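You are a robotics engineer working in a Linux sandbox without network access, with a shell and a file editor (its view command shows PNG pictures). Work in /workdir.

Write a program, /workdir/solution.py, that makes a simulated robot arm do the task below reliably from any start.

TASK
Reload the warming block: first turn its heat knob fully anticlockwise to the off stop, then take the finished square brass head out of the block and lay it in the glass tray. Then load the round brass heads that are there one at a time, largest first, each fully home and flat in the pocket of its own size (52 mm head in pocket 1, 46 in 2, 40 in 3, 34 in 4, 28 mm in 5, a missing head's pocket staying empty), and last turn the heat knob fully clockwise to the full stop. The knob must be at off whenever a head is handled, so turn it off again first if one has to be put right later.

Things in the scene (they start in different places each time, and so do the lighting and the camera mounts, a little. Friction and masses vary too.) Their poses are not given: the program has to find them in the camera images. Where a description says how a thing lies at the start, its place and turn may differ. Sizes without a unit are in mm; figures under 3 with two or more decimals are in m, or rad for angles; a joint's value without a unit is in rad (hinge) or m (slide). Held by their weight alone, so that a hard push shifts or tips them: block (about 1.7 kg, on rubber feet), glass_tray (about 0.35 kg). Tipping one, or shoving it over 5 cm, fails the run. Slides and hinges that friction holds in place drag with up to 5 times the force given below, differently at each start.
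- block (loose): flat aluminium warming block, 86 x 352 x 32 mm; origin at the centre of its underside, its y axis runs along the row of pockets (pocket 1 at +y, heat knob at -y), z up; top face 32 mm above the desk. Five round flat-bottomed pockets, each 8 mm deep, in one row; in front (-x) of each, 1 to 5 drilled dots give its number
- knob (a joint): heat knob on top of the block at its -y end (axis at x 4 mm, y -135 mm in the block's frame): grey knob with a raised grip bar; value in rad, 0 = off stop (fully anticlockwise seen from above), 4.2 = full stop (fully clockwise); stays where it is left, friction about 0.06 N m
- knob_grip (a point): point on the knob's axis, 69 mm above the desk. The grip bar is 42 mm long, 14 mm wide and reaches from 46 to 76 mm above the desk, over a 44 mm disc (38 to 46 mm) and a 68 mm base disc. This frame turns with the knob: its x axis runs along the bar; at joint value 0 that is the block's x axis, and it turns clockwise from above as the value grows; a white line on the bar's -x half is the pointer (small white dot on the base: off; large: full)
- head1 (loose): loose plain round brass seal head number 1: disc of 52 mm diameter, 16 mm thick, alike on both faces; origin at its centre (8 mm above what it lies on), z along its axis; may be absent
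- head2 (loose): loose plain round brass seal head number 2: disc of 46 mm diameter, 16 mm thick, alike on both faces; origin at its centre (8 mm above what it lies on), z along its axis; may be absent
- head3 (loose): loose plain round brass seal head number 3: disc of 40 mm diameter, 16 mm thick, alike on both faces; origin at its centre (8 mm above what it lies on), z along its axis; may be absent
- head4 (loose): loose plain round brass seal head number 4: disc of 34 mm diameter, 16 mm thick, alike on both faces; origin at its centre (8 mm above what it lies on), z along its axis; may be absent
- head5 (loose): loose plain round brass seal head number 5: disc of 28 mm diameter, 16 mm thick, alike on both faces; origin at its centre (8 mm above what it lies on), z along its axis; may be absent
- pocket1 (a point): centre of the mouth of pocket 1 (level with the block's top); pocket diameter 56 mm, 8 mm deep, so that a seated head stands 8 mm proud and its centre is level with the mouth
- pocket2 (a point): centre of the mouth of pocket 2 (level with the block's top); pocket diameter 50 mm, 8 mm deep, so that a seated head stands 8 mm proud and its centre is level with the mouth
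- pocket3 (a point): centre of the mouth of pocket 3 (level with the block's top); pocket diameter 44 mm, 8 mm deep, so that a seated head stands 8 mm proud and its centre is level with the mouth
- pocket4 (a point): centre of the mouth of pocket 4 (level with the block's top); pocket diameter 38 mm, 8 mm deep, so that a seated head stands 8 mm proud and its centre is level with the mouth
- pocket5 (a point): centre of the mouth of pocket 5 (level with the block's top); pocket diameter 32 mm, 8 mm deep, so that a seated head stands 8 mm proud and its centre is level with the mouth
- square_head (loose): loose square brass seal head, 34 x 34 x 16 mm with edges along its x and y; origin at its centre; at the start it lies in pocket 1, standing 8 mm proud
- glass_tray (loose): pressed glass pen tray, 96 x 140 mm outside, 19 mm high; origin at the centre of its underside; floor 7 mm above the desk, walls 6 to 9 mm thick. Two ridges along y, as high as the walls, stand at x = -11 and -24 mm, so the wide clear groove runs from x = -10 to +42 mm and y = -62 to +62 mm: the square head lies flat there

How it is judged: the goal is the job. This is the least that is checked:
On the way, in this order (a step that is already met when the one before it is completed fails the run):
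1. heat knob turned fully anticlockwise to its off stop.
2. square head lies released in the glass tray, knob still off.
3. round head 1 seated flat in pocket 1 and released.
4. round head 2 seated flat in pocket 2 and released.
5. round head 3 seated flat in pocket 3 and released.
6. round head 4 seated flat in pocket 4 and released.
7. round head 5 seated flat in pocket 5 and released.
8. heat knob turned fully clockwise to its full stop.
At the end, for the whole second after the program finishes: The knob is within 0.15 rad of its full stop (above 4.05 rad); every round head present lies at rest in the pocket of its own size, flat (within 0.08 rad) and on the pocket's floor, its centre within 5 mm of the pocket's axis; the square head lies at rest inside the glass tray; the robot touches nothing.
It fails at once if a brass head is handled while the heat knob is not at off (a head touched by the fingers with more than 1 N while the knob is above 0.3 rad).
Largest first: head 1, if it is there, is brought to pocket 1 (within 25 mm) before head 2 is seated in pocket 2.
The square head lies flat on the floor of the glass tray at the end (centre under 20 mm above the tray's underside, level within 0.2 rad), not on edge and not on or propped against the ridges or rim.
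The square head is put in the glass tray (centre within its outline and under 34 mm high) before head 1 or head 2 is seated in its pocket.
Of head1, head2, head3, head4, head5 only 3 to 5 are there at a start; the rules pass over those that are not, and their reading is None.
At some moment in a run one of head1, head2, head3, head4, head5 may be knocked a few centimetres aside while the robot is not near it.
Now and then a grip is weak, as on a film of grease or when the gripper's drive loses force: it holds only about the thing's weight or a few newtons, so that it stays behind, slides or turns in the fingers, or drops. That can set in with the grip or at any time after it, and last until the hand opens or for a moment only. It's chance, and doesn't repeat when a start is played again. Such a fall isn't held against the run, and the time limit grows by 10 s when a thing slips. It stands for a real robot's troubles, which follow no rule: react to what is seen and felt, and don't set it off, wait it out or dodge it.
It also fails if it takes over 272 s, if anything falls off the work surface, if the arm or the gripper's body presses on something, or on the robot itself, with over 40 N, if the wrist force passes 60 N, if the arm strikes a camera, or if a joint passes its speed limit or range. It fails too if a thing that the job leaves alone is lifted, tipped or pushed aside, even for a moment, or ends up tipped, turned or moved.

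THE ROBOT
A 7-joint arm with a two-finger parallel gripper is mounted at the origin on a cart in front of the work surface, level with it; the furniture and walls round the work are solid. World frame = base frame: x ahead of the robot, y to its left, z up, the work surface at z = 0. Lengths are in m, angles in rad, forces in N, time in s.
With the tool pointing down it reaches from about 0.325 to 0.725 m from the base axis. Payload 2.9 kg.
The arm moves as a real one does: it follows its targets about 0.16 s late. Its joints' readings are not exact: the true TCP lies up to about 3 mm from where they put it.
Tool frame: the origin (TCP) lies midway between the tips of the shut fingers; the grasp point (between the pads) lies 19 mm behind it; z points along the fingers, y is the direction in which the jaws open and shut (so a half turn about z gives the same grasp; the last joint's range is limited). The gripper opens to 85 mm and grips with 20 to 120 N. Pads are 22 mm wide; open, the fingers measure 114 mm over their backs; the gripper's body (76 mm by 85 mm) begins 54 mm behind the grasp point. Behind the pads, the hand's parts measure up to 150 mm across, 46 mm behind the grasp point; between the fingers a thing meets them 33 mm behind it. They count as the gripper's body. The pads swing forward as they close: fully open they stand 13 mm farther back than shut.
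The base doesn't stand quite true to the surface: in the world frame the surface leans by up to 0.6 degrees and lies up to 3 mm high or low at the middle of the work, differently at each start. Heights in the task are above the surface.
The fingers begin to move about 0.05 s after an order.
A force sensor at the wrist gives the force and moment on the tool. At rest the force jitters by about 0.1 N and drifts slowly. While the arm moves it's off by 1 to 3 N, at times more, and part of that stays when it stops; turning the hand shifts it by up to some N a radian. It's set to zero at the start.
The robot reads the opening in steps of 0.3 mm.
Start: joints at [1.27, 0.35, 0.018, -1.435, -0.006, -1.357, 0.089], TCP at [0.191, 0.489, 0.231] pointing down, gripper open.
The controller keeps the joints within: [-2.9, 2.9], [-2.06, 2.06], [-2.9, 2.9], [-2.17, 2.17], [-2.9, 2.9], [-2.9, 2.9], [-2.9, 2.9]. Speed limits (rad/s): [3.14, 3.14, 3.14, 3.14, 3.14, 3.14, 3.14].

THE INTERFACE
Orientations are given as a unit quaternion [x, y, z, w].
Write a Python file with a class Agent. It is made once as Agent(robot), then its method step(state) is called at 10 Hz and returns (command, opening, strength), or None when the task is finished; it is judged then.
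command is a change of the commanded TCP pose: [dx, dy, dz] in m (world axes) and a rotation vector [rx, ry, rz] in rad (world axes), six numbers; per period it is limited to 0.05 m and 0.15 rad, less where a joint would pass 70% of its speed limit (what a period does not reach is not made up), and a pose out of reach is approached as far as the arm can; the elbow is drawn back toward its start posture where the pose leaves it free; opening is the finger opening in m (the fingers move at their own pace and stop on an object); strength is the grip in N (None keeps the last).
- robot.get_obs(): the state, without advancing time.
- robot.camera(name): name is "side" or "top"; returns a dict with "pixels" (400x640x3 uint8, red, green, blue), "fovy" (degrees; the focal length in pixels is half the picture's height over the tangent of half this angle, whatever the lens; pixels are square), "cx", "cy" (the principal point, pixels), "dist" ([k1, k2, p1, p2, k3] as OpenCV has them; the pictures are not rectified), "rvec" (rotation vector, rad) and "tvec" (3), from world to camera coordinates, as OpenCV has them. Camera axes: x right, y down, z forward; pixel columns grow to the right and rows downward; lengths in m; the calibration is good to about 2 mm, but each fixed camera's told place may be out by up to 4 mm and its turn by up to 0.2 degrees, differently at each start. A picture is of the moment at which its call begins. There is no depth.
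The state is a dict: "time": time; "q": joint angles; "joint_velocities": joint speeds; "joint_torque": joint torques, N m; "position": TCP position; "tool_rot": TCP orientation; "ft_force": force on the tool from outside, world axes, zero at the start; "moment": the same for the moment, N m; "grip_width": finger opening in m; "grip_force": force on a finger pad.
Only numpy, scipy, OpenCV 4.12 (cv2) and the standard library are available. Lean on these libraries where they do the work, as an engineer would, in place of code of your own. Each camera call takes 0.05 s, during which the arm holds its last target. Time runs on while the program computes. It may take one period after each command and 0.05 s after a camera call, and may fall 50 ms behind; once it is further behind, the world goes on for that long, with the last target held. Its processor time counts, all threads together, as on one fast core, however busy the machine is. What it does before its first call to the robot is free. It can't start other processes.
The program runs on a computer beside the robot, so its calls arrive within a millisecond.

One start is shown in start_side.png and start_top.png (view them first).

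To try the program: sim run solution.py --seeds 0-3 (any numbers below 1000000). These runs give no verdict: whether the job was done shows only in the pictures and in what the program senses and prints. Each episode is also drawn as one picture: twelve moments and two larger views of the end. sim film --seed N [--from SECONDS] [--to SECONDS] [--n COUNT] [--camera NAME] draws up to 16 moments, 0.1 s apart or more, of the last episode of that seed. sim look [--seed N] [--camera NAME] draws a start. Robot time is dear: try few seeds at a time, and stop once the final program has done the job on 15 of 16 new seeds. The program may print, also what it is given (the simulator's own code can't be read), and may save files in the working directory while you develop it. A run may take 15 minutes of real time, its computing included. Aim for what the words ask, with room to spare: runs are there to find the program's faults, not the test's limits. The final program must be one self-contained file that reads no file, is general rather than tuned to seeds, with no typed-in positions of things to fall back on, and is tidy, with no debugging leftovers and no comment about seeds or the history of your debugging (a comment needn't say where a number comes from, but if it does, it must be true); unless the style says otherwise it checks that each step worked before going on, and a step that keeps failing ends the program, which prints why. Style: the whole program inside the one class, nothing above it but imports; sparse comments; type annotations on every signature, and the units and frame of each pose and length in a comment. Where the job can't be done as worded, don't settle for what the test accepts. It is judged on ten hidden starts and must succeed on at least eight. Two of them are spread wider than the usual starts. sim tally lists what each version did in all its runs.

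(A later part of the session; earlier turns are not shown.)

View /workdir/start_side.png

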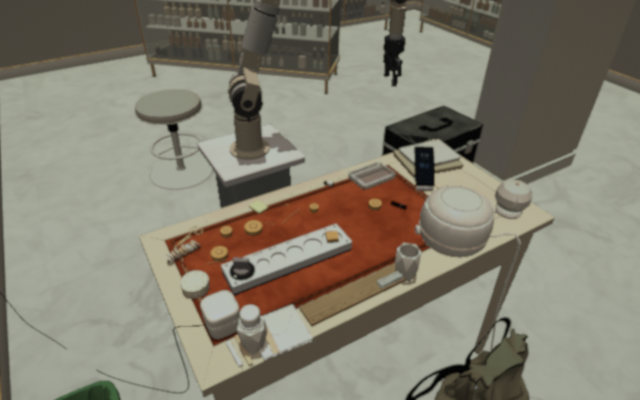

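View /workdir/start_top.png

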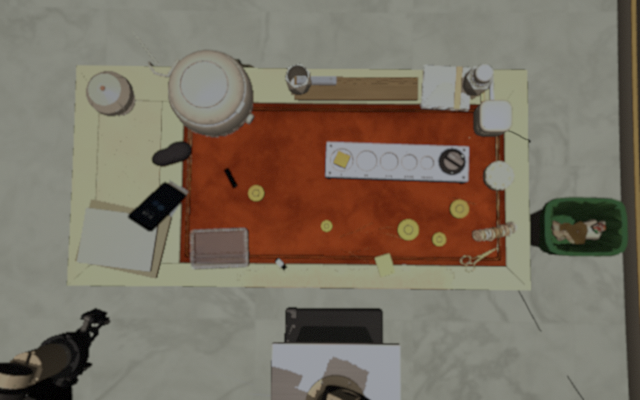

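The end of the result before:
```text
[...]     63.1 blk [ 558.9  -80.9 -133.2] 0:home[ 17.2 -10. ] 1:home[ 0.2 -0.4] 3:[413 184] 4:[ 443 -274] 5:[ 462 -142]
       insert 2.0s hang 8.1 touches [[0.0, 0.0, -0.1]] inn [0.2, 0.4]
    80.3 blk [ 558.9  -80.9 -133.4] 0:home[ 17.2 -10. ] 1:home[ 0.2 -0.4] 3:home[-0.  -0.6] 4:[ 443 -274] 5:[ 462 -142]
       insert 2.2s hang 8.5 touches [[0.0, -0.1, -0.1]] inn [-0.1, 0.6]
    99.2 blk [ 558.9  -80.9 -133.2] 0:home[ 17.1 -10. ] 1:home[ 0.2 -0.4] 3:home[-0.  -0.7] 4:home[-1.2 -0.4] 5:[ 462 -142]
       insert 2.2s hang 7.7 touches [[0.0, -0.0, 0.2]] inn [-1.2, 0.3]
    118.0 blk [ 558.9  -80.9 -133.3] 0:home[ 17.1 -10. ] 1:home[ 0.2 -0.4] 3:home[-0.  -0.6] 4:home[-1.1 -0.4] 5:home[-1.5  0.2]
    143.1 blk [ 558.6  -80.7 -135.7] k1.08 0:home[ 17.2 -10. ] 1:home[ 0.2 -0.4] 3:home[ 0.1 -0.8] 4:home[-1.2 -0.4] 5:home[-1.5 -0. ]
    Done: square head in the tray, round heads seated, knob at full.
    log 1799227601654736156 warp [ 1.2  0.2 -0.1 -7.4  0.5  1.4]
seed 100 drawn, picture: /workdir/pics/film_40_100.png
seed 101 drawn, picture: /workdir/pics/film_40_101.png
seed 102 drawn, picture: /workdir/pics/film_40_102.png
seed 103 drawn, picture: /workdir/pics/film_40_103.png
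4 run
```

```bash
cd /workdir; python3 st2.py 6156; python3 pl.py 80356 37.4 39 | cut -c1-150; echo; python3 pl.py 8483 86.6 87.9 | cut -c1-150
python3 - <<'E'
exec(open('ed.py').read())
rep('''    def find_tray(self) -> np.ndarray:
''','''    def find_tray(self, around: np.ndarray, half: float, twist: float) -> np.ndarray:
        """The tray's pose, wholly within half (m) of a planar pose and within twist (rad) of its yaw."""

''')
rep('''            glass = cv2.blur((view[..., 2] > 0.08).astype(np.float32), (2 * ny - 3, 2 * nx - 3))
            return sides ** 0.25 * glass ** 4 * (1 - cv2.blur(np.maximum(gx, gy), (ny + 1, nx + 1)))
''','''            glass = cv2.blur((view[..., 2] > 0.08).astype(np.float32), (2 * ny - 3, 2 * nx - 3))
            dim = cv2.blur((view[..., 2] < 0.7).astype(np.float32), (2 * ny - 3, 2 * nx - 3))
            busy = cv2.blur(np.maximum(gx, gy), (2 * ny - 7, 2 * nx - 7))
            return sides ** 0.25 * glass ** 4 * np.minimum(0.4 + dim, 1) * (1 - busy)
''')
rep("np.arange(-1.54, 1.57, 0.07), 0.004, self.WORK, 0.56, outline)","around[2] + np.arange(-twist, twist, 0.07), 0.004, around, half, outline)")
rep('''        self.tray = self.find_tray()
        self.match''','''        self.tray = self.find_tray(self.WORK, 0.56, 1.54)
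        self.match''')
rep("self.tray = self.find_tray()","self.tray = self.find_tray(self.tray, 0.12, 0.35)")
save()
E
cat > tm.py <<'E'
import pickle,glob,numpy as np
from solution import Agent
from vt import load
class R:
    def camera(s,n): return s.c
class A(Agent):
    def search(s,z,yaws,step,around,half,score):
        p,b=super().search(z,yaws,step,around,half,score)
        if step==.004:
            f=(0,None)
            for y in yaws:
                fr=np.array([*around[:2],y]); v=score(s.rectify(fr,z,(half,half),step)); n=len(v)//2
                g=s.place(fr,(np.moveaxis(np.indices(v.shape),0,-1)-n)*step); v=v*(np.linalg.norm(g-p[:2],axis=-1)>.02)
                k=np.unravel_index(v.argmax(),v.shape)
                if v[k]>f[0]: f=(v[k],g[k])
            s.m=f"{b:.2f}/{f[0]:.2f}@{f[1].round(2)}"
        return p,b
r=R()
for s in range(24):
    r.c=load(s)['top'][0]; v=A(r); v.survey(); print(s,v.tray.round(3),v.m)
for f in sorted(glob.glob('logs/*.pics'))[2:]:
    P=pickle.load(open(f,'rb')); r.c=P[0][1]; v=A(r); v.survey(); o=[(v.tray*1e3).round(),v.m]
    for t,c in (P[2],P[-1]):
        r.c=c; v.shoot(); o+=[(v.find_tray(v.tray,.12,.35)*1e3).round(),v.m[:9]]
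    print(f[-9:],*o)
E
python3 tm.py
```

```text
6156 slow []
   force [(110.7, 't/release/release/wait', 22), (111.0, 'move_head/put/rise', 25)]
37.4 e_head/pick/settle p[428.5 121.2   2.2] e[0.4 0.1 0.7] y2.19 F[-0.4 -0.1 -0.1] M[ 1.3 -0.4  1.3] w70 70.1 g0
37.5 move_head/pick     p[428.3 121.2   1.8] e[0.3 0.1 0.3] y2.19 F[-0.4 -0.2 -0.2] M[-1.3 -1.4  1.6] w66 70.1 g0
37.6 move_head/pick     p[428.2 121.2   1.6] e[0.2 0.1 0.1] y2.19 F[-0.2  0.0 -0.1] M[ 0.8 -1.9  1.6] w62 66.2 g0
37.7 move_head/pick     p[428.1 121.2   1.5] e[0.1 0.0 0.0] y2.19 F[-0.4 -0.1 -0.2] M[-0.3 -0.8  0.9] w58 62.4 g0
37.8 move_head/pick     p[428.0 121.1   1.5] e[0.0 0.0 0.0] y2.19 F[-0.0 -0.1  0.4] M[-6.1  5.3  2.3] w54 58.2 g0
37.9 ove_head/pick/wait p[426.9 120.6   1.5] e[-1.1 -0.5 -0.0] y2.19 F[-1.9 -0.6 -0.0] M[-3.8 12.8  0.4] w0 54.4 g0
38.0 ove_head/pick/wait p[427.9 120.8   2.0] e[-0.2 -0.3  0.5] y2.19 F[-0.0  0.8  6.0] M[-0.9 10.1  1.9] w0 49.9 g41
38.1 ove_head/pick/wait p[428.1 120.9   1.9] e[ 0.1 -0.2  0.4] y2.19 F[ 0.2  0.3 11.6] M[-1.0  4.3  0.9] w0 49.9 g41
38.2 ead/put/carry/rise p[428.2 121.0   1.4] e[ 0.2 -0.2 -3.5] y2.19 F[ 0.0 -0.7 -0.1] M[-7.6 -6.5  2.9] w0 49.9 g43
38.3 ead/put/carry/rise p[428.0 121.3   1.3] e[ 0.0  0.2 -5.1] y2.19 F[-0.5 -0.3 -1.3] M[ 1.0 -0.1  1.6] w0 50.8 g17
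38.4 ead/put/carry/rise p[427.6 121.0   1.4] e[-0.5 -0.1 -6.5] y2.19 F[ 0.1 -0.1 -0.9] M[  3.2 -10.7   1.9] w0 51.1 g16
38.5 ead/put/carry/rise p[425.9 120.2   2.0] e[-2.2 -0.9 -7.5] y2.19 F[-0.7 -0.1 -1.3] M[-0.8 -1.7  2.0] w0 51.1 g15
38.6 ead/put/carry/rise p[425.3 120.1   4.0] e[-2.7 -1.1 -7.0] y2.19 F[-0.2  0.0 -0.9] M[ 2.8 -5.1  2.8] w0 51.1 g13
38.7 ead/put/carry/rise p[425.3 120.0   6.4] e[-2.7 -1.1 -5.0] y2.19 F[-0.7 -0.4 -1.0] M[-2.5  1.4  2.5] w0 50.8 g11
38.8 lease/release/wait p[428.5 121.4  10.0] e[0.0 0.0 0.0] y2.19 F[ 0.4 -1.2  3.4] M[-4.4 -8.3  4.9] w56 42.5 g0
38.9 lease/release/wait p[428.1 121.2  10.6] e[-0.4 -0.1  0.6] y2.19 F[-0.9 -0.4 -0.9] M[1.2 1.2 2.7] w56 40.4 g0

86.7 ove_head/pick/wait p[ 457.3 -240.3    9.4] e[ 0.1 -0.0  0.3] y1.49 F[ 0.0 -0.2  0.5] M[-1.6  0.3  0.6] w0 52.0 g0
86.8 ove_head/pick/wait p[ 457.3 -240.3    9.2] e[0.0 0.0 0.1] y1.49 F[ 0.0 -0.3  0.3] M[-0.8 -1.6 -0.5] w0 46.0 g0
86.9 ove_head/pick/wait p[ 457.3 -240.3    9.4] e[ 0.1 -0.0  0.3] y1.49 F[0.0 0.5 7.3] M[20.7 -5.9  0.2] w0 31.8 g40
87.0 ove_head/pick/wait p[ 457.5 -240.4    9.4] e[ 0.3 -0.1  0.3] y1.49 F[0.4 0.4 8.3] M[11.4  0.2 -0.5] w0 31.5 g40
87.1 ove_head/put/carry p[ 457.5 -240.4    9.2] e[ 0.2 -0.1 -3.5] y1.49 F[ 0.6 -0.1  4.9] M[-0.6 -3.1 -0.9] w0 31.5 g40
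87.2 ove_head/put/carry p[ 457.4 -240.3    8.8] e[ 0.2 -0.0 -5.4] y1.49 F[ 0.7 -0.4  0.3] M[-5.5 -8.1  2.1] w0 33.3 g10
87.3 ove_head/put/carry p[ 457.2 -240.3    8.9] e[-0.1  0.0 -6.9] y1.49 F[ 0.6 -0.4  0.5] M[-2.2 -9.8  0.9] w0 33.6 g6
87.4 ove_head/put/carry p[ 455.8 -239.8    9.5] e[-1.4  0.5 -7.7] y1.49 F[ 0.3 -0.3 -0.4] M[-1.0 -3.7 -0.4] w0 33.6 g6
87.5 ove_head/put/carry p[ 455.6 -239.6   11.8] e[-1.6  0.7 -6.0] y1.49 F[-0.1 -0.3  0.2] M[-1.0 -3.3  1.7] w0 33.6 g4
87.6 ove_head/put/carry p[ 455.5 -239.6   14.0] e[-1.8  0.7 -4.2] y1.49 F[ 0.3 -0.5  0.5] M[-2.8 -3.7 -1.7] w0 33.3 g4
87.7 lease/release/wait p[ 458.0 -240.4   18.2] e[0.0 0.0 0.0] y1.49 F[-0.5 -1.9  3.9] M[-11.8   3.6  -0.4] w35 21.4 g0
87.8 lease/release/wait p[ 458.4 -238.6   18.0] e[ 0.4  1.8 -0.2] y1.49 F[ 0.2 -0.3  1.3] M[-0.9 -4.2 -0.9] w35 19.3 g0
87.9 lease/release/wait p[ 457.5 -237.8   17.9] e[-0.5  2.6 -0.4] y1.49 F[-0.4 -0.0  1.1] M[-2.4  2.3  0.5] w35 33.9 g0
0 [ 0.42   0.293 -0.015] 0.68/0.39@[0.8  0.15]
1 [0.352 0.309 0.01 ] 0.48/0.29@[0.79 0.15]
2 [ 0.413  0.336 -0.11 ] 0.56/0.34@[0.41 0.36]
3 [ 0.376  0.328 -0.04 ] 0.49/0.37@[0.79 0.14]
4 [0.349 0.261 0.065] 0.49/0.30@[0.79 0.15]
5 [0.447 0.219 0.095] 0.63/0.31@[0.13 0.55]
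6 [0.462 0.309 0.115] 0.61/0.30@[ 0.31 -0.52]
7 [ 0.458  0.313 -0.14 ] 0.65/0.36@[0.8  0.16]
8 [ 0.442  0.248 -0.07 ] 0.67/0.33@[0.1  0.08]
9 [ 0.365  0.333 -0.14 ] 0.51/0.29@[0.8  0.15]
10 [0.373 0.271 0.1  ] 0.54/0.35@[0.8  0.15]
11 [ 0.349  0.269 -0.07 ] 0.58/0.32@[0.34 0.26]
12 [0.361 0.334 0.   ] 0.44/0.29@[0.8  0.16]
13 [0.398 0.313 0.015] 0.59/0.37@[0.8  0.15]
14 [0.414 0.305 0.085] 0.68/0.29@[0.79 0.15]
15 [0.36  0.264 0.025] 0.52/0.29@[0.8  0.15]
16 [0.378 0.313 0.055] 0.57/0.32@[ 0.29 -0.53]
17 [0.461 0.308 0.03 ] 0.65/0.39@[0.79 0.15]
18 [0.37  0.266 0.07 ] 0.54/0.44@[ 0.11 -0.01]
19 [ 0.447  0.266 -0.07 ] 0.67/0.38@[0.8  0.15]
20 [0.35  0.258 0.04 ] 0.59/0.35@[0.79 0.15]
21 [0.442 0.236 0.055] 0.64/0.31@[0.8  0.15]
22 [ 0.357  0.281 -0.14 ] 0.55/0.38@[ 0.1  -0.08]
23 [0.368 0.321 0.015] 0.52/0.41@[0.8  0.15]
6498.pics [ 413.  336. -110.] 0.56/0.34@[0.41 0.36] [413. 336. -95.] 0.55/0.35 [ 413.  336. -110.] 0.55/0.35
4021.pics [349. 269. -70.] 0.58/0.32@[0.34 0.26] [349. 269. -85.] 0.54/0.29 [349. 269. -85.] 0.54/0.29
2591.pics [361. 334.   0.] 0.44/0.29@[0.8  0.16] [361. 334.   0.] 0.42/0.28 [361. 334.   0.] 0.42/0.27
1008.pics [447. 219.  95.] 0.63/0.31@[0.13 0.55] [446. 217.  80.] 0.63/0.17 [440. 217.  55.] 0.62/0.15
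8372.pics [376. 328. -40.] 0.49/0.37@[0.79 0.14] [375. 328. -40.] 0.46/0.32 [365. 326. -70.] 0.44/0.28
8483.pics [350. 258.  40.] 0.59/0.35@[0.79 0.15] [350. 259.  40.] 0.56/0.29 [343. 254.  70.] 0.55/0.25
0448.pics [378. 313.  55.] 0.57/0.32@[ 0.29 -0.53] [378. 313.  55.] 0.52/0.30 [370. 309.  55.] 0.47/0.27
6156.pics [430. 323. 110.] 0.63/0.34@[ 0.11 -0.08] [430. 323. 110.] 0.60/0.35 [430. 323. 110.] 0.61/0.35
3256.pics [400. 301. 115.] 0.61/0.40@[0.79 0.14] [400. 301. 115.] 0.61/0.25 [400. 301. 115.] 0.61/0.25
3692.pics [352. 310. -25.] 0.52/0.31@[0.8  0.15] [352. 310. -25.] 0.51/0.23 [352. 310. -25.] 0.51/0.23
0356.pics [359. 332. 125.] 0.47/0.32@[0.8  0.15] [359. 332. 125.] 0.44/0.29 [359. 332. 125.] 0.44/0.29
```

```bash
cd /workdir; python3 - <<'E'
exec(open('ed.py').read())
between("        best, best_pose = -np.inf","        return best_pose, best",'''        best, best_pose = -np.inf, np.zeros(3)
        line = np.arange(-round(half / step), round(half / step) + 1) * step
        for yaw in yaws:
            frame = np.array([around[0], around[1], yaw])
            base = self.local(frame, np.zeros(2))
            radius = np.hypot(line[:, None] - base[0], line - base[1])
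            values = score(self.rectify(frame, z, (half, half), step)) * ((radius > 0.3) & (radius < 0.75))
            peak = np.unravel_index(np.argmax(values), values.shape)
            if values[peak] > best:
                best, best_pose = float(values[peak]), np.append(self.place(frame, line[list(peak)]), yaw)
''')
rep("Planar pose at which a score map","Planar pose within the arm's reach at which a score map")
rep('''        yield from self.settle(0.001, axes=[2])
        zero = self.wrench()[2]
''','''        zero = self.wrench()[2]
''')
rep('''            yield
        self.opening = 0.0
        yield from self.wait(0.1)
''','''            yield
        yield from self.settle(0.001, axes=[2])
        self.opening = 0.0
        yield from self.wait(0.1)
''')
save()
E
mkdir -p looks; time (for s in $(seq 1000 1149); do f=$(sim look --seed $s --camera top | awk '{print $2}'); mv $f looks/$s.png; done)
cat > lk.py <<'E'
import glob,cv2,numpy as np,sys
from solution import Agent
from vt import load
C=[load(s)['top'][0] for s in range(24)]
c0=dict(C[0]); c0['rvec']=np.mean([c['rvec'] for c in C],0); c0['tvec']=np.mean([c['tvec'] for c in C],0)
class R:
    def camera(s,n): return s.c
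r=R(); T=[]; S=[]
for f in sorted(glob.glob('looks/*.png')):
    r.c=dict(c0,pixels=cv2.imread(f)[...,::-1].copy()); v=Agent(r)
    try: v.survey()
    except Exception as e: print(f,e); continue
    faces=[]
    for n,h in v.heads.items():
        p=v.rectify(np.append(h['xy'],0),h['top'],(.008,.008),.002); faces.append(np.percentile(p[...,1]-p[...,2],20))
    im=np.clip(v.rectify(v.WORK,.016,(.27,.46),.003)**.45*200,0,255).astype(np.uint8).copy()
    px=lambda p:np.round((p-v.WORK[:2])/.003+[90,153])[...,::-1].astype(np.int32)
    for n,h in v.heads.items(): cv2.circle(im,tuple(map(int,px(h['xy']))),3,(0,0,255),-1)
    cv2.polylines(im,[px(v.place(v.tray,np.array([[1,1],[1,-1],[-1,-1],[-1,1]])*v.TRAY_HALF))],True,(0,255,0))
    im=im[::-1,::-1].copy(); cv2.putText(im,f[6:10],(2,175),0,.4,(255,255,255))
    T.append(im); S.append([*v.block,*v.tray,v.read_knob(),min(faces),max(h['rough'] for h in v.heads.values())*1e3,len(v.heads),min(np.linalg.norm(h['xy']) for h in v.heads.values()),max(abs(h['size']-v.SIZE[n]+.0006) for n,h in v.heads.items() if n)*1e3])
S=np.array(S); np.set_printoptions(precision=3,suppress=True,linewidth=200); print(S.min(0)); print(S.max(0))
o=np.argsort(S[:,7]); T=[T[i] for i in o]; print(S[o[:12],7:])
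for k in range(0,len(T)-49,50): cv2.imwrite(f'L{k//50}.png',np.vstack([np.hstack(T[k+i:k+i+5]) for i in range(0,50,5)])[...,::-1])
E
python3 lk.py
```

View /workdir/L0.png

```text
looks/1012.png the square head and at least three round ones should be seen
looks/1016.png the square head and at least three round ones should be seen
looks/1025.png the square head and at least three round ones should be seen
looks/1032.png the block's outline can't be made out
looks/1037.png the block's outline can't be made out
looks/1077.png the block's outline can't be made out
looks/1087.png the square head and at least three round ones should be seen
looks/1108.png the square head and at least three round ones should be seen
looks/1117.png the block's outline can't be made out
looks/1121.png the block's outline can't be made out
[ 0.503 -0.168 -0.163  0.324  0.204 -0.185  1.012  0.135  0.292  4.     0.398  0.096]
[0.685 0.05  0.153 0.48  0.365 0.165 3.002 0.537 0.802 6.    0.512 1.358]
[[0.135 0.637 4.    0.434 0.889]
 [0.236 0.367 6.    0.452 0.312]
 [0.238 0.669 4.    0.421 0.402]
 [0.241 0.481 4.    0.423 0.627]
 [0.244 0.478 4.    0.487 0.391]
 [0.246 0.458 5.    0.417 0.767]
 [0.249 0.602 4.    0.464 0.88 ]
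 [0.253 0.634 6.    0.436 0.51 ]
 [0.254 0.709 5.    0.413 0.596]
 [0.255 0.572 5.    0.406 0.894]
 [0.259 0.45  5.    0.452 0.68 ]
 [0.261 0.644 5.    0.452 0.946]]

real	6m57.452s
user	0m4.897s
sys	0m1.215s
```

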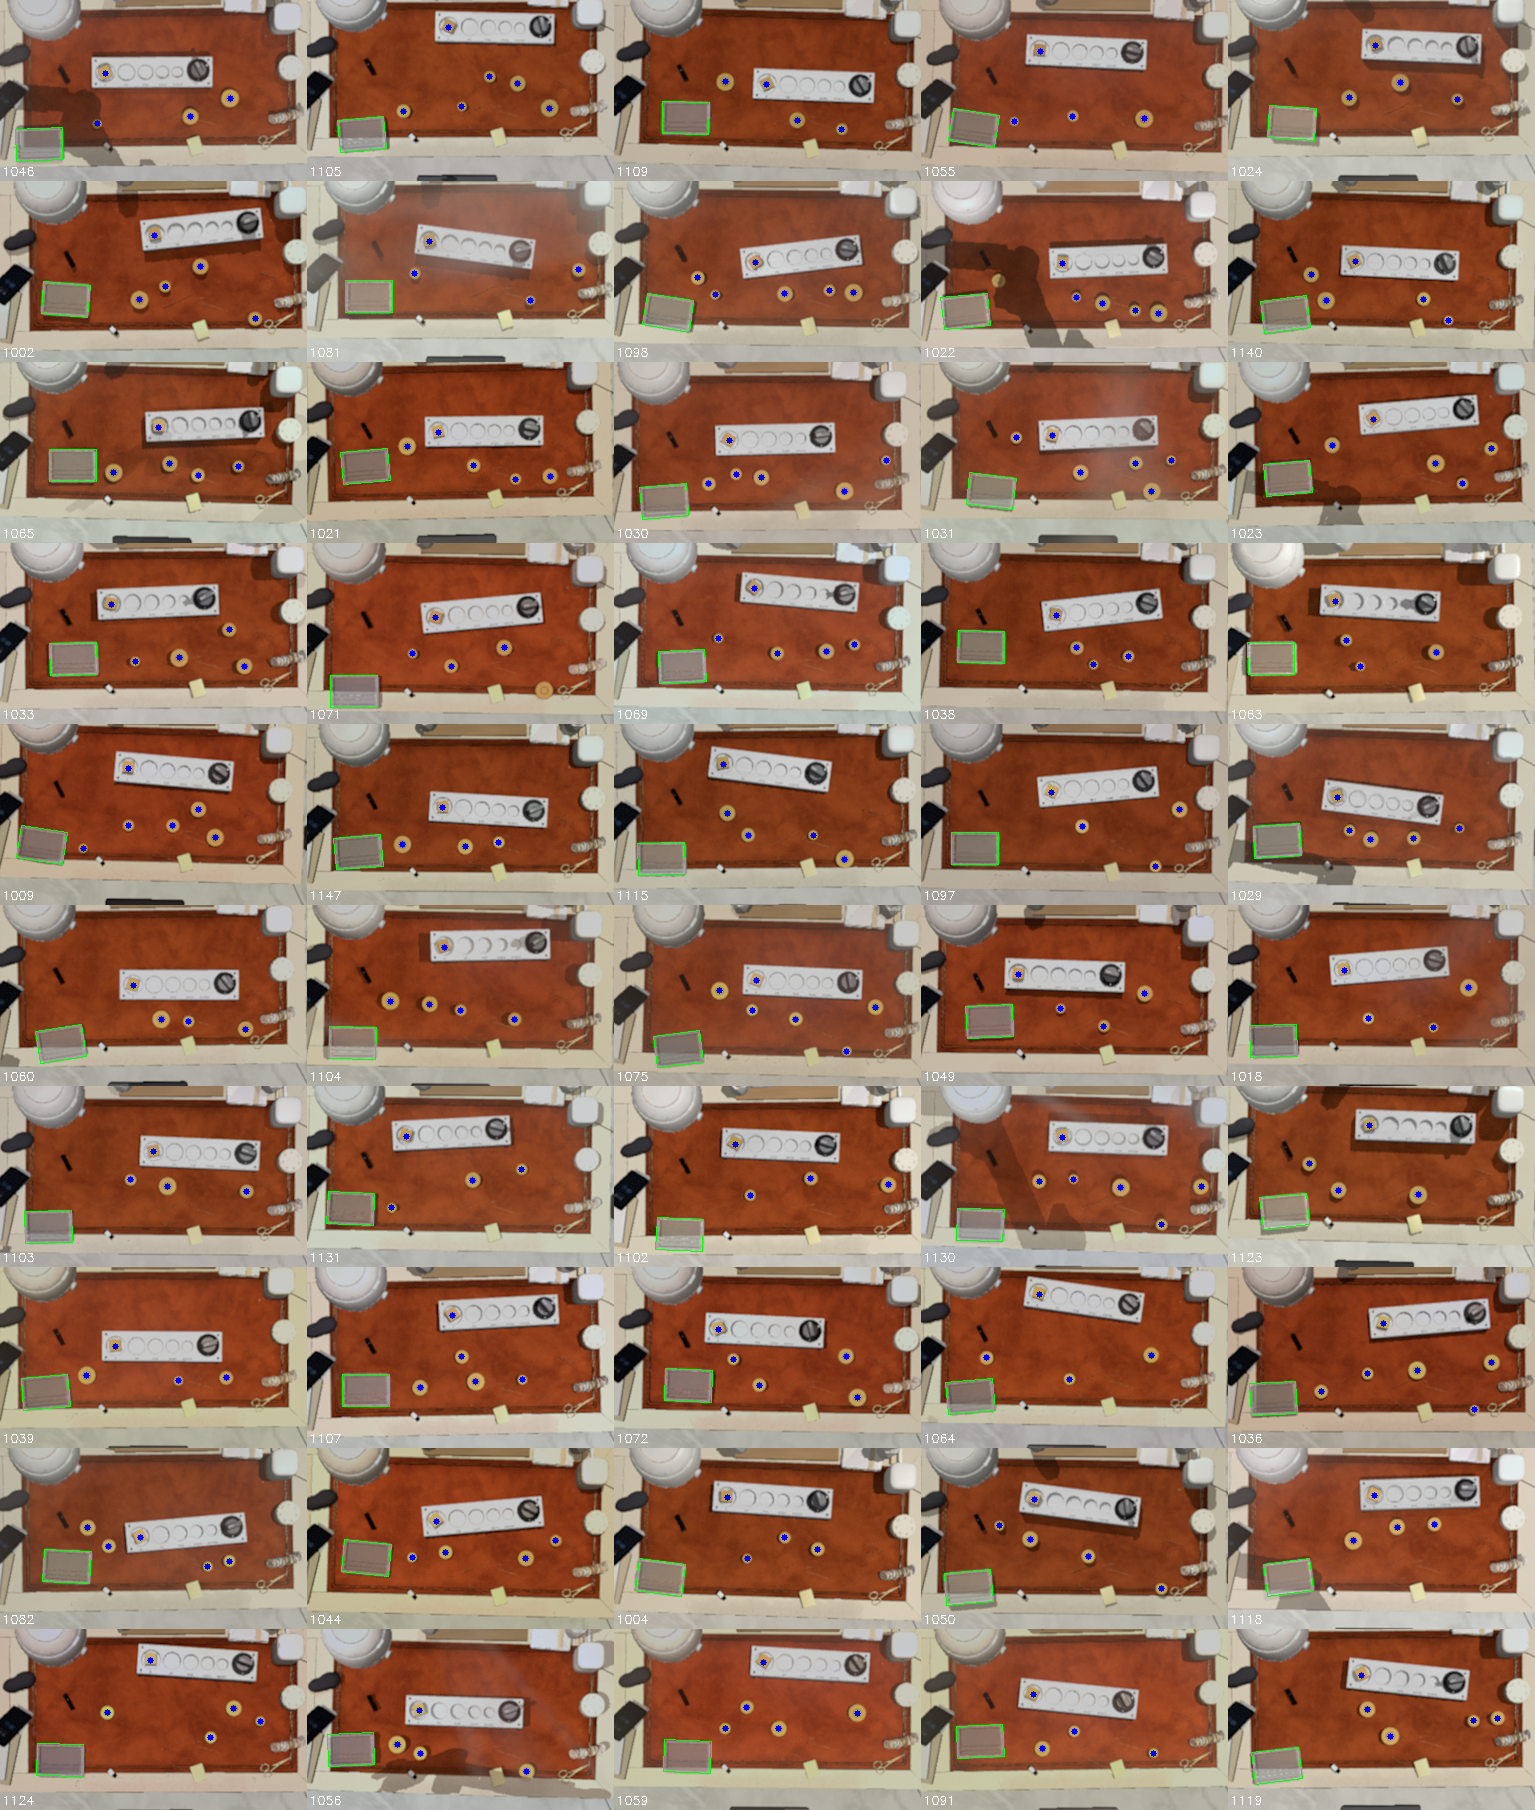

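```bash
cd /workdir; python3 -c "
import cv2,numpy as np
n=[1012,1016,1025,1032,1037,1077,1087,1108,1117,1121,1022,1071]
T=[cv2.resize(cv2.imread(f'looks/{i}.png')[60:320,130:560],None,fx=1.4,fy=1.4,interpolation=cv2.INTER_CUBIC) for i in n]
for t,i in zip(T,n): cv2.putText(t,str(i),(5,20),0,.6,(255,255,255))
cv2.imwrite('m.png',np.vstack([np.hstack(T[i:i+3]) for i in range(0,12,3)]))"
```

View /workdir/m.png

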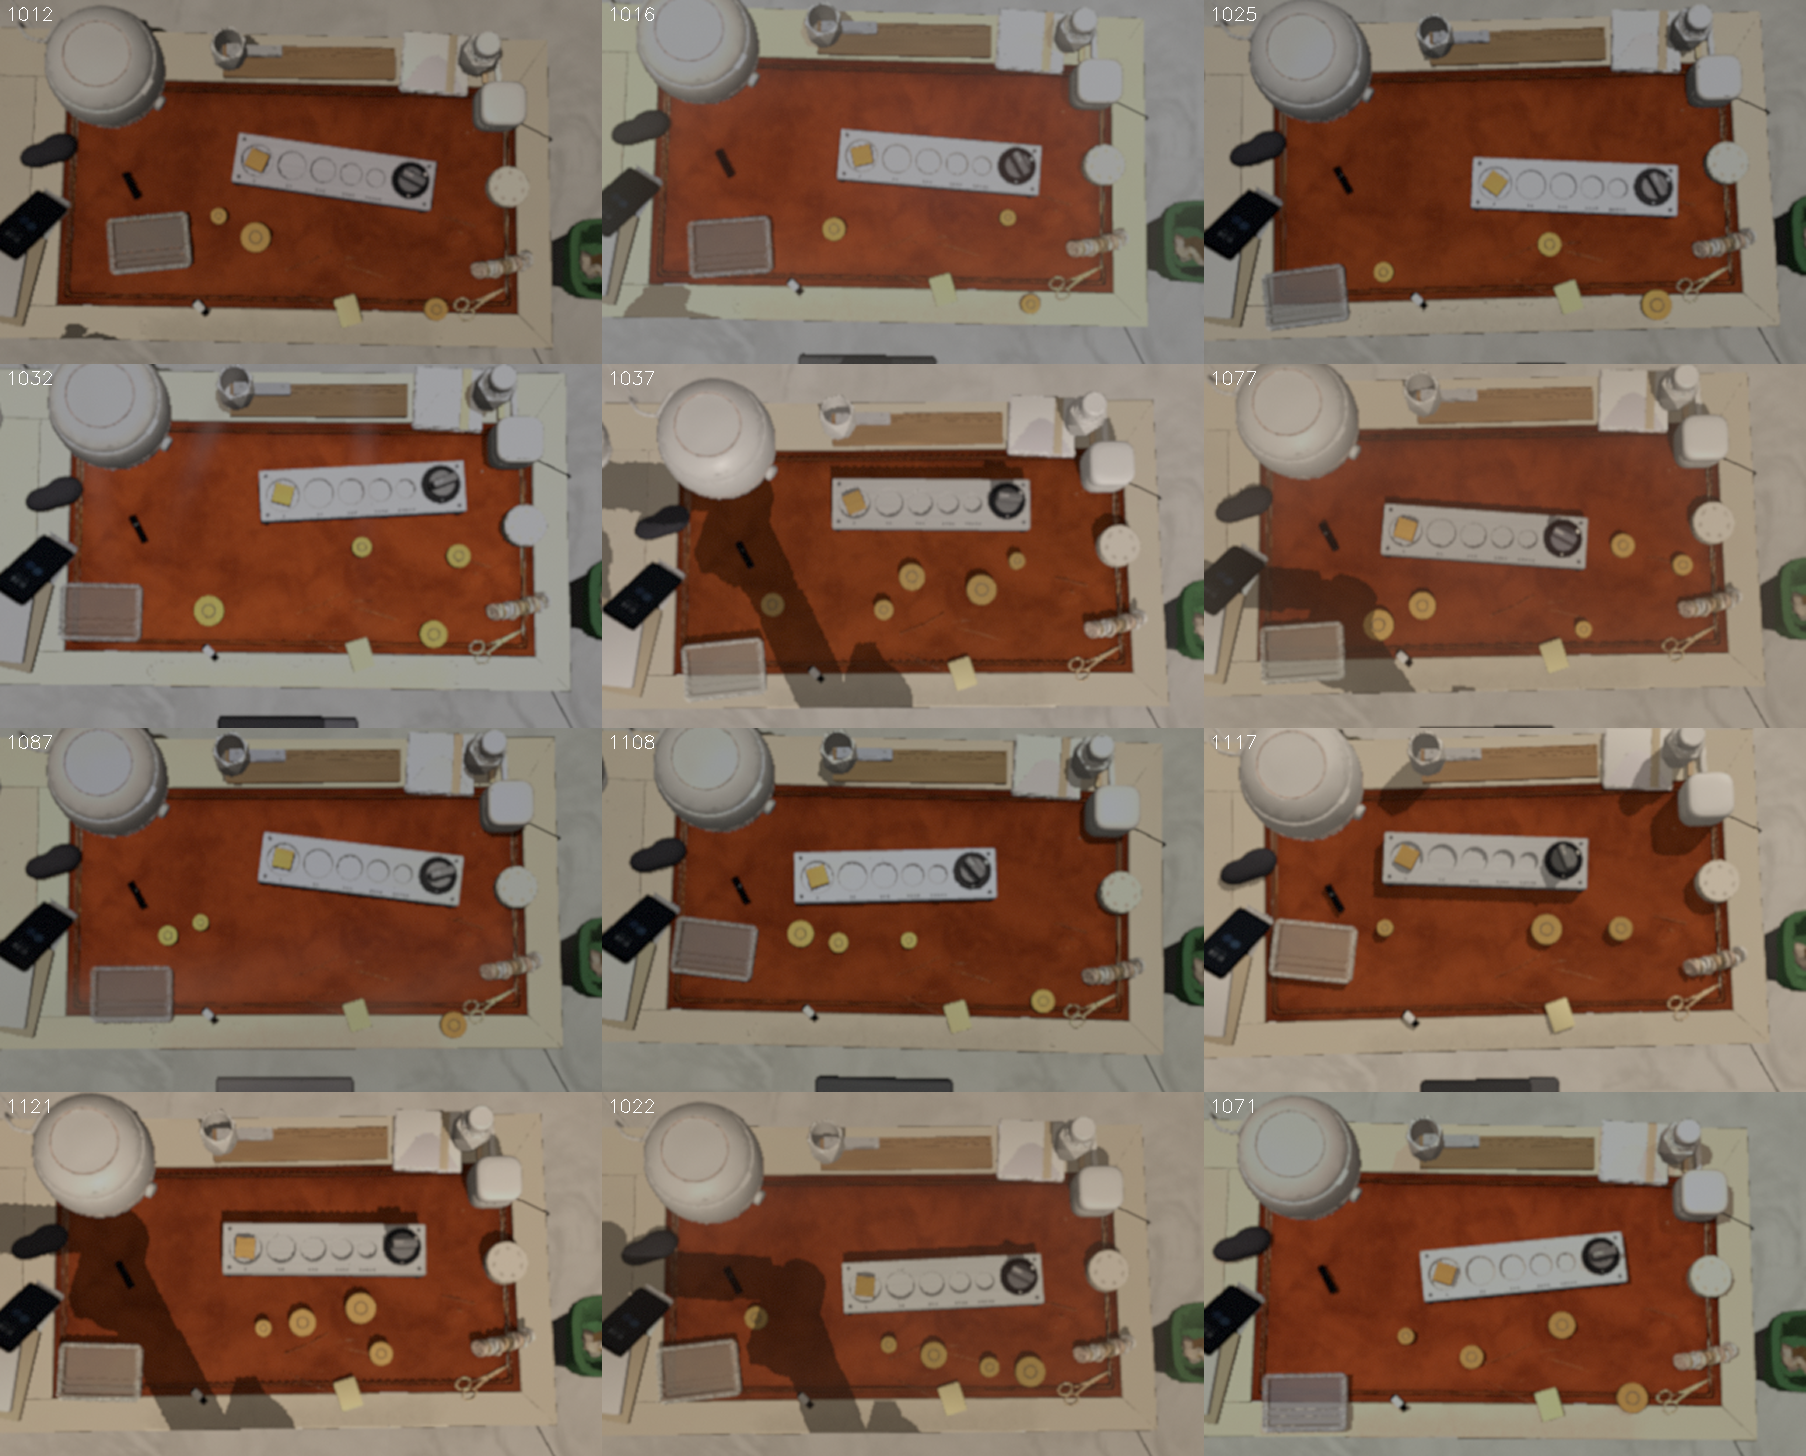

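```bash
cd /workdir; for s in 1012 1016 1025 1032 1037 1077 1087 1108 1117 1121 1022 1071 1081 1046; do sim run cap.py --seeds $s >/dev/null; mv data/c*.pkl data/s$s.pkl; done
cat > lk2.py <<'E'
import glob,cv2,numpy as np,sys,os
from solution import Agent
from vt import load
C=[load(s)['top'][0] for s in range(24)]
c0=dict(C[0]); c0['rvec']=np.mean([c['rvec'] for c in C],0); c0['tvec']=np.mean([c['tvec'] for c in C],0)
class R:
    def camera(s,n): return s.c
r=R()
def cams():
    for s in list(range(24))+list(range(1000,1150)):
        yield s,(load(s)['top'][0] if os.path.exists(f'data/s{s}.pkl') else dict(c0,pixels=cv2.imread(f'looks/{s}.png')[...,::-1].copy()))
if __name__=='__main__':
  H=[];N=[];B=[];M=[]
  for s,c in cams():
    r.c=c; v=Agent(r)
    try: v.survey()
    except Exception as e: print(s,e,v.block.round(3),list(v.heads))
    if v.white[0]==1: continue
    col=lambda xy,z,h:np.median(v.rectify(np.append(xy,0),z,(h,h),.002).reshape(-1,3),0)
    for n,h in v.heads.items(): H.append([s,*col(h['xy'],h['top'],.008)])
    N.append([s,*col(np.array([.345,-.12]),0,.004)]); B.append([s,*col(np.array([.315,-.22]),0,.004)]); M.append([s,*col(np.array([.71,.1]),0,.01)])
  np.set_printoptions(precision=2,suppress=True,linewidth=200)
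  for n,A in zip(('head','note','border','mat'),(H,N,B,M)):
    A=np.array(A); q=[0,1,10,50,90,99,100]
    print(n,'B/G',np.percentile(A[:,3]/A[:,2],q),'G/R',np.percentile(A[:,2]/A[:,1],q),'G-B',np.percentile(A[:,2]-A[:,3],q))
E
python3 lk2.py
```

```text
1012 the square head and at least three round ones should be seen [ 0.594 -0.09  -0.129] [1, 0, 5]
1016 the square head and at least three round ones should be seen [ 0.564 -0.107 -0.062] [3, 5, 0]
1025 the square head and at least three round ones should be seen [ 0.539 -0.134 -0.071] [3, 4, 0]
1037 the block's outline can't be made out [0. 0. 0.] []
1087 the square head and at least three round ones should be seen [ 0.598 -0.126 -0.127] [4, 0, 5]
1121 the block's outline can't be made out [0. 0. 0.] []
head B/G [0.22 0.24 0.27 0.31 0.35 0.39 0.45] G/R [0.51 0.56 0.62 0.71 0.96 1.   1.01] G-B [0.14 0.27 0.33 0.44 0.59 0.73 0.76]
note B/G [0.13 0.16 0.44 0.56 0.64 0.7  0.72] G/R [0.15 0.16 0.71 0.96 1.01 1.08 1.16] G-B [0.03 0.04 0.15 0.42 0.5  0.56 0.57]
border B/G [0.24 0.54 0.68 0.77 0.82 0.85 0.87] G/R [0.17 0.61 0.82 0.91 1.   1.01 1.01] G-B [0.06 0.09 0.16 0.21 0.3  0.36 0.56]
mat B/G [0.09 0.1  0.13 0.16 0.44 0.99 1.  ] G/R [0.11 0.12 0.13 0.16 0.26 1.   1.  ] G-B [0.   0.01 0.03 0.05 0.07 0.09 0.44]
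```

```bash
cd /workdir; python3 - <<'E'
from lk2 import *
class A(Agent):
    def fit_block(s,p): print('  coarse',p.round(3)); return super().fit_block(p)
    def search(s,*a):
        p,b=super().search(*a); print('  score',round(b,3)); return p,b
for s in (1037,1121,1077,1117,0,20):
    r.c=load(s)['top'][0]; v=A(r); v.shoot(); print(s)
    try: print(v.find_block(),v.white)
    except Exception as e: print(e)
for s in (1032,1077,1117,1108):
    r.c=dict(c0,pixels=cv2.imread(f'looks/{s}.png')[...,::-1].copy()); v=A(r); v.shoot(); print(s,'approx')
    try: print(v.find_block(),v.white)
    except Exception as e: print(e)
E
```

```text
1037
  score 0.186
  coarse [ 0.64  -0.065  0.   ]
the block's outline can't be made out
1121
  score 0.189
  coarse [ 0.595 -0.08   0.   ]
the block's outline can't be made out
1077
  score 0.18
  coarse [ 0.555 -0.002 -0.12 ]
[ 0.55721189 -0.00266496 -0.09446945] [0.35001388 0.30872306 0.26314214]
1117
  score 0.202
  coarse [ 0.615  0.003 -0.06 ]
[ 0.61794505  0.00345263 -0.05811855] [0.3867406  0.35465932 0.31228334]
0
  score 0.198
  coarse [ 0.641 -0.012  0.06 ]
[ 0.64473582 -0.0122052   0.05044335] [0.43743593 0.39685193 0.35873106]
20
  score 0.187
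  coarse [ 0.664 -0.02  -0.06 ]
[ 0.66412573 -0.02110383 -0.07678118] [0.28548318 0.2662423  0.22904159]
1032 approx
  score 0.182
  coarse [ 0.643 -0.132  0.06 ]
the block's outline can't be made out
1077 approx
  score 0.17
  coarse [ 0.566  0.011 -0.06 ]
the block's outline can't be made out
1117 approx
  score 0.182
  coarse [ 0.631  0.007 -0.06 ]
the block's outline can't be made out
1108 approx
  score 0.196
  coarse [ 0.605 -0.015  0.   ]
[ 0.6078613  -0.0185089   0.01534167] [0.34969553 0.3632005  0.37581295]
```

```bash
cd /workdir; python3 - <<'E'
exec(open('ed.py').read())
rep("rows.append([0, 1, along] if axis else [1, 0, -along])","rows.append([0, 1, along, side] if axis else [1, 0, -along, side])")
rep('''* 1e3, np.zeros(3), loss="soft_l1").x''','''* 1e3, np.zeros(4), loss="soft_l1", f_scale=0.5).x''')
rep('"""Refine the block\'s pose on the four edges of its top face."""','"""Refine the block\'s pose on the four edges of its top face, which blur shifts outward all alike."""')
between('''            yellow = view[..., 1] - view[..., 2]''','''            weight = np.maximum(fall - 0.6''','''            spots = np.array([np.outer(np.cos(angles), radii), np.outer(np.sin(angles), radii)]) / step + len(view) // 2
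            profile = np.stack([map_coordinates(view[..., c], spots, order=1) for c in range(3)], axis=-1)
            limit = np.argmin(np.column_stack([self.is_brass(profile) | (radii < 0.011), np.zeros(rays, bool)]), axis=1)
            near = np.abs(np.arange(len(radii)) - limit[:, None] + 4) <= 9
            fall = -np.gradient(profile[..., 1] - 1.2 * profile[..., 2], axis=1) * near
''')
rep('''    def trace(''','''    @staticmethod
    def is_brass(colours: np.ndarray) -> np.ndarray:
        """Judged by the ratios of the colours, so that it holds in shadow too."""
        red, green, blue = np.moveaxis(colours, -1, 0)
        return (blue < 0.48 * green) & (green > 0.36 * red) & (green - blue > 0.04)

    def trace(''')
between("        red, green, blue = np.moveaxis(self.rectify(self.WORK, z","        return cv2.morph","""        mask = self.is_brass(self.rectify(self.WORK, z, (0.25, 0.48), step))
""")
save()
E
python3 - <<'E'
s=open('/workdir/lk.py').read()
s=s.replace('''for f in sorted(glob.glob('looks/*.png')):
    r.c=dict(c0,pixels=cv2.imread(f)[...,::-1].copy()); v=Agent(r)''','''import lk2
for sd,c in lk2.cams():
    f=f'looks/{sd:4d}'; r.c=c; v=Agent(r)''')
s=s.replace("    faces=[]","""    extra=[o for o in v.find_brass() if all(np.linalg.norm(o['xy']-h['xy'])>.001 for h in v.heads.values())]
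    if extra: print(f,'extra',[(o['xy'].round(2).tolist(),round(o['size']*1e3,1),round(o['square'],2),round(o['rough']*1e3,1)) for o in extra])
    for n,h in v.heads.items():
        if h['rough']>.0008 or (n and abs(h['size']-v.SIZE[n]+.0006)>.0012) or (not n and not .08<h['square']<.14): print(f,n,h['xy'].round(2),round(h['size']*1e3,1),round(h['square'],2),round(h['rough']*1e3,1))
    faces=[]""").replace("; print(S[o[:12],7:])","").replace("range(0,len(T)-49,50)","range(0,len(T)-59,60)").replace("k//50","k//60").replace("range(0,50,5)","range(0,60,6)").replace("k+i+5","k+i+6")
s=s.replace("o=np.argsort(S[:,7]); T=[T[i] for i in o]","T+=[T[0]*0]*6")
open('/workdir/lk.py','w').write(s)
E
python3 lk.py
```

```text
looks/   2 extra [([0.36, -0.33], np.float64(22.0), np.float64(0.05), np.float64(2.1))]
looks/   5 extra [([0.43, -0.4], np.float64(17.7), np.float64(0.04), np.float64(2.0))]
looks/   8 extra [([0.43, -0.39], np.float64(23.0), np.float64(0.08), np.float64(0.9)), ([0.36, -0.35], np.float64(17.2), np.float64(0.04), np.float64(1.4))]
looks/  20 0 [0.68 0.12] 38.5 0.13 1.0
looks/1000 extra [([0.35, -0.36], np.float64(18.2), np.float64(0.02), np.float64(0.8)), ([0.42, -0.42], np.float64(23.9), np.float64(0.04), np.float64(1.1)), ([0.75, 0.07], np.float64(25.2), np.float64(0.02), np.float64(8.7))]
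looks/1004 extra [([0.75, -0.19], np.float64(23.1), np.float64(0.09), np.float64(2.2)), ([0.75, -0.16], np.float64(26.2), np.float64(0.03), np.float64(2.3)), ([0.75, -0.13], np.float64(26.3), np.float64(0.19), np.float64(4.0)), ([0.75, -0.1], np.float64(22.6), np.float64(0.15), np.float64(2.7)), ([0.75, -0.07], np.float64(24.2), np.float64(0.07), np.float64(3.3)), ([0.75, -0.05], np.float64(24.8), np.float64(0.05), np.float64(2.2)), ([0.75, -0.02], np.float64(26.5), np.float64(0.2), np.float64(2.1)), ([0.75, 0.01], np.float64(24.2), np.float64(0.09), np.float64(3.2))]
looks/1005 extra [([0.75, -0.16], np.float64(19.7), np.float64(0.1), np.float64(1.6)), ([0.75, -0.02], np.float64(20.9), np.float64(0.16), np.float64(2.0)), ([0.75, 0.01], np.float64(19.8), np.float64(0.09), np.float64(1.3)), ([0.75, 0.05], np.float64(21.3), np.float64(0.05), np.float64(1.7))]
looks/1008 extra [([0.36, -0.32], np.float64(18.3), np.float64(0.04), np.float64(1.6))]
looks/1012 extra [([0.36, -0.34], np.float64(25.6), np.float64(0.06), np.float64(4.4))]
looks/1014 extra [([0.35, -0.11], np.float64(18.5), np.float64(0.05), np.float64(0.8)), ([0.41, -0.38], np.float64(24.4), np.float64(0.07), np.float64(0.5))]
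looks/1015 extra [([0.75, 0.09], np.float64(20.8), np.float64(0.01), np.float64(1.8)), ([0.75, 0.02], np.float64(22.9), np.float64(0.07), np.float64(3.8)), ([0.75, -0.17], np.float64(25.0), np.float64(0.1), np.float64(2.0)), ([0.75, -0.14], np.float64(26.6), np.float64(0.15), np.float64(6.8)), ([0.75, -0.11], np.float64(25.9), np.float64(0.15), np.float64(3.4)), ([0.75, -0.09], np.float64(24.5), np.float64(0.14), np.float64(4.0)), ([0.75, -0.06], np.float64(26.4), np.float64(0.12), np.float64(3.7))]
looks/1016 4 [ 0.32 -0.27] 32.0 0.0 0.3
looks/1021 extra [([0.35, -0.12], np.float64(24.7), np.float64(0.05), np.float64(0.9)), ([0.38, -0.1], np.float64(18.6), np.float64(0.07), np.float64(1.4))]
looks/1036 extra [([0.35, -0.35], np.float64(18.9), np.float64(0.06), np.float64(2.6))]
looks/1038 extra [([0.75, -0.19], np.float64(19.4), np.float64(0.02), np.float64(0.9)), ([0.75, -0.16], np.float64(20.9), np.float64(0.12), np.float64(1.4))]
looks/1039 extra [([0.36, -0.11], np.float64(25.2), np.float64(0.12), np.float64(0.9)), ([0.37, -0.33], np.float64(17.8), np.float64(0.06), np.float64(1.4))]
looks/1041 extra [([0.34, -0.35], np.float64(17.1), np.float64(0.03), np.float64(1.6))]
looks/1041 2 [ 0.32 -0.29] 44.1 0.0 0.4
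looks/1043 extra [([0.35, -0.33], np.float64(25.2), np.float64(0.08), np.float64(1.6)), ([0.76, 0.04], np.float64(44.5), np.float64(0.17), np.float64(7.9)), ([0.75, 0.1], np.float64(17.0), np.float64(0.04), np.float64(1.8))]
looks/1044 extra [([0.33, -0.11], np.float64(43.0), np.float64(0.12), np.float64(2.0)), ([0.33, -0.33], np.float64(21.3), np.float64(0.21), np.float64(2.8)), ([0.34, -0.36], np.float64(16.8), np.float64(0.01), np.float64(3.0))]
looks/1045 extra [([0.37, -0.34], np.float64(18.8), np.float64(0.1), np.float64(2.8))]
looks/1047 extra [([0.75, 0.08], np.float64(24.9), np.float64(0.02), np.float64(5.0)), ([0.75, -0.17], np.float64(23.1), np.float64(0.04), np.float64(3.4)), ([0.75, -0.15], np.float64(24.5), np.float64(0.1), np.float64(4.2)), ([0.75, -0.13], np.float64(22.4), np.float64(0.07), np.float64(1.9)), ([0.75, -0.11], np.float64(20.3), np.float64(0.07), np.float64(4.4)), ([0.76, -0.09], np.float64(26.6), np.float64(0.1), np.float64(3.1)), ([0.75, -0.07], np.float64(22.0), np.float64(0.09), np.float64(1.9))]
looks/1063 extra [([0.34, -0.33], np.float64(25.7), np.float64(0.05), np.float64(4.2))]
looks/1064 extra [([0.36, -0.32], np.float64(18.5), np.float64(0.08), np.float64(2.0))]
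looks/1068 extra [([0.42, -0.38], np.float64(22.9), np.float64(0.07), np.float64(0.8))]
looks/1074 extra [([0.77, -0.15], np.float64(57.8), np.float64(0.11), np.float64(3.4)), ([0.75, -0.18], np.float64(30.1), np.float64(0.11), np.float64(13.1)), ([0.77, -0.13], np.float64(61.3), np.float64(0.11), np.float64(3.4)), ([0.77, -0.1], np.float64(54.4), np.float64(0.19), np.float64(8.0)), ([0.34, -0.31], np.float64(26.1), np.float64(0.04), np.float64(4.4)), ([0.77, -0.08], np.float64(61.8), np.float64(0.03), np.float64(5.1))]
looks/1085 extra [([0.33, -0.13], np.float64(22.8), np.float64(0.09), np.float64(1.5)), ([0.36, -0.33], np.float64(19.0), np.float64(0.03), np.float64(0.7))]
looks/1086 extra [([0.32, -0.12], np.float64(23.6), np.float64(0.14), np.float64(1.7)), ([0.77, -0.17], np.float64(54.3), np.float64(0.1), np.float64(3.1)), ([0.75, -0.16], np.float64(61.5), np.float64(0.05), np.float64(13.8)), ([0.75, -0.14], np.float64(63.9), np.float64(0.04), np.float64(21.5)), ([0.75, -0.12], np.float64(59.0), np.float64(0.02), np.float64(16.9)), ([0.76, -0.09], np.float64(60.7), np.float64(0.09), np.float64(5.9)), ([0.33, -0.33], np.float64(18.4), np.float64(0.05), np.float64(4.5)), ([0.76, -0.07], np.float64(62.0), np.float64(0.03), np.float64(4.2))]
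looks/1087 extra [([0.36, -0.33], np.float64(18.5), np.float64(0.09), np.float64(2.1))]
looks/1087 2 [ 0.33 -0.29] 44.2 0.01 0.3
looks/1089 extra [([0.34, -0.33], np.float64(17.7), np.float64(0.03), np.float64(0.7))]
looks/1091 extra [([0.37, -0.35], np.float64(19.0), np.float64(0.05), np.float64(3.4)), ([0.36, -0.12], np.float64(21.3), np.float64(0.04), np.float64(0.6)), ([0.38, -0.37], np.float64(17.0), np.float64(0.03), np.float64(2.7))]
looks/1093 extra [([0.35, -0.33], np.float64(18.5), np.float64(0.05), np.float64(2.4))]
looks/1102 extra [([0.75, -0.0], np.float64(23.0), np.float64(0.07), np.float64(2.1)), ([0.75, -0.19], np.float64(23.5), np.float64(0.09), np.float64(2.3)), ([0.75, -0.07], np.float64(21.5), np.float64(0.05), np.float64(1.4)), ([0.75, 0.05], np.float64(24.0), np.float64(0.08), np.float64(1.0))]
looks/1104 0 [0.64 0.05] 37.3 0.11 0.9
looks/1106 extra [([0.34, -0.11], np.float64(43.1), np.float64(0.13), np.float64(1.3)), ([0.35, -0.33], np.float64(19.6), np.float64(0.1), np.float64(1.5)), ([0.36, -0.35], np.float64(16.9), np.float64(0.03), np.float64(1.5))]
looks/1114 extra [([0.75, -0.01], np.float64(21.4), np.float64(0.12), np.float64(1.4)), ([0.75, 0.01], np.float64(22.6), np.float64(0.08), np.float64(1.3)), ([0.75, 0.06], np.float64(22.3), np.float64(0.07), np.float64(1.6)), ([0.75, -0.05], np.float64(24.2), np.float64(0.06), np.float64(3.0))]
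looks/1125 extra [([0.75, 0.08], np.float64(23.6), np.float64(0.03), np.float64(1.3))]
looks/1127 extra [([0.37, -0.29], np.float64(25.9), np.float64(0.03), np.float64(0.4))]
looks/1128 extra [([0.33, -0.11], np.float64(21.9), np.float64(0.02), np.float64(1.5)), ([0.34, -0.32], np.float64(17.3), np.float64(0.05), np.float64(4.8))]
looks/1130 0 [0.62 0.04] 37.2 0.13 0.8
looks/1136 extra [([0.75, 0.08], np.float64(21.5), np.float64(0.19), np.float64(1.6)), ([0.39, -0.38], np.float64(23.5), np.float64(0.06), np.float64(0.9))]
looks/1139 extra [([0.37, -0.11], np.float64(42.5), np.float64(0.12), np.float64(1.1)), ([0.38, -0.32], np.float64(19.3), np.float64(0.04), np.float64(3.9)), ([0.45, -0.38], np.float64(22.5), np.float64(0.09), np.float64(1.1))]
looks/1140 extra [([0.75, -0.18], np.float64(29.3), np.float64(0.18), np.float64(5.3)), ([0.76, -0.17], np.float64(43.6), np.float64(0.11), np.float64(7.9)), ([0.75, -0.13], np.float64(30.1), np.float64(0.15), np.float64(7.0)), ([0.75, -0.11], np.float64(28.6), np.float64(0.14), np.float64(6.0)), ([0.75, -0.08], np.float64(22.1), np.float64(0.12), np.float64(7.4)), ([0.75, -0.06], np.float64(23.3), np.float64(0.14), np.float64(4.7)), ([0.75, -0.03], np.float64(24.3), np.float64(0.04), np.float64(6.9))]
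looks/1144 extra [([0.75, -0.2], np.float64(21.0), np.float64(0.03), np.float64(5.0)), ([0.76, -0.18], np.float64(45.5), np.float64(0.14), np.float64(6.3)), ([0.77, -0.16], np.float64(57.0), np.float64(0.06), np.float64(6.3)), ([0.76, -0.13], np.float64(43.3), np.float64(0.07), np.float64(9.5)), ([0.76, -0.11], np.float64(35.6), np.float64(0.09), np.float64(8.2)), ([0.76, -0.09], np.float64(27.1), np.float64(0.16), np.float64(8.5))]
looks/1147 extra [([0.76, -0.17], np.float64(57.2), np.float64(0.08), np.float64(3.7)), ([0.75, -0.14], np.float64(59.9), np.float64(0.04), np.float64(10.1)), ([0.75, -0.1], np.float64(60.2), np.float64(0.02), np.float64(5.9)), ([0.75, 0.01], np.float64(59.4), np.float64(0.04), np.float64(19.4)), ([0.76, 0.04], np.float64(37.7), np.float64(0.11), np.float64(10.6)), ([0.76, 0.06], np.float64(36.2), np.float64(0.07), np.float64(6.3)), ([0.76, -0.06], np.float64(61.5), np.float64(0.01), np.float64(3.3)), ([0.76, -0.04], np.float64(60.0), np.float64(0.01), np.float64(4.3))]
looks/1149 extra [([0.37, -0.34], np.float64(17.6), np.float64(0.05), np.float64(3.1)), ([0.44, -0.4], np.float64(17.8), np.float64(0.05), np.float64(1.3))]
[ 0.503 -0.168 -0.163  0.324  0.204 -0.185  1.012  0.087  0.36   4.     0.397  0.055]
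[0.685 0.051 0.153 0.48  0.365 0.165 3.002 0.543 0.955 6.    0.512 1.383]
```

```bash
cd /workdir; cat > lk3.py <<'E'
from lk2 import *
T=[];F=[];Im=[]
g=np.linalg.norm(np.mgrid[-40:41,-40:41]*.001,axis=0)
for s,c in cams():
    r.c=c; v=Agent(r); v.survey()
    for o in v.find_brass():
        p=v.rectify(np.append(o['xy'],0),o['top'],(.04,.04),.001); q=p[g<.4*o['size']]
        bg=q[:,2]/q[:,1]; gr=np.log(q[:,1]/q[:,0])
        row=[s,*o['xy'],o['size']*1e3,o['rough']*1e3,v.is_brass(q).mean(),np.median(bg),np.percentile(bg,90),np.percentile(gr,90)-np.percentile(gr,10)]
        true=any(np.linalg.norm(o['xy']-h['xy'])<.001 for h in v.heads.values())
        (T if true else F).append(row)
T=np.array(T);F=np.array(F); np.set_printoptions(precision=2,suppress=True,linewidth=200)
print(np.percentile(T[:,3:],[0,1,50,99,100],axis=0))
F=F[(F[:,3]>22)&(F[:,4]<3)&(F[:,5]>.8)]; print(F)
E
python3 lk3.py
```

```text
[[26.48  0.12  0.96  0.22  0.22  0.02]
 [26.87  0.14  1.    0.23  0.25  0.02]
 [37.66  0.24  1.    0.3   0.33  0.05]
 [52.08  0.69  1.    0.37  0.42  0.11]
 [52.25  0.96  1.    0.45  0.47  0.13]]
[[1004.      0.75   -0.05   24.8     2.24    0.86    0.47    0.48    0.03]
 [1004.      0.75   -0.02   26.47    2.12    0.81    0.47    0.48    0.03]
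 [1015.      0.75   -0.17   25.02    1.98    0.88    0.47    0.48    0.04]
 [1044.      0.33   -0.11   42.97    1.98    1.      0.44    0.45    0.03]
 [1106.      0.34   -0.11   43.14    1.29    1.      0.47    0.47    0.02]
 [1139.      0.37   -0.11   42.55    1.15    1.      0.46    0.46    0.02]]
```

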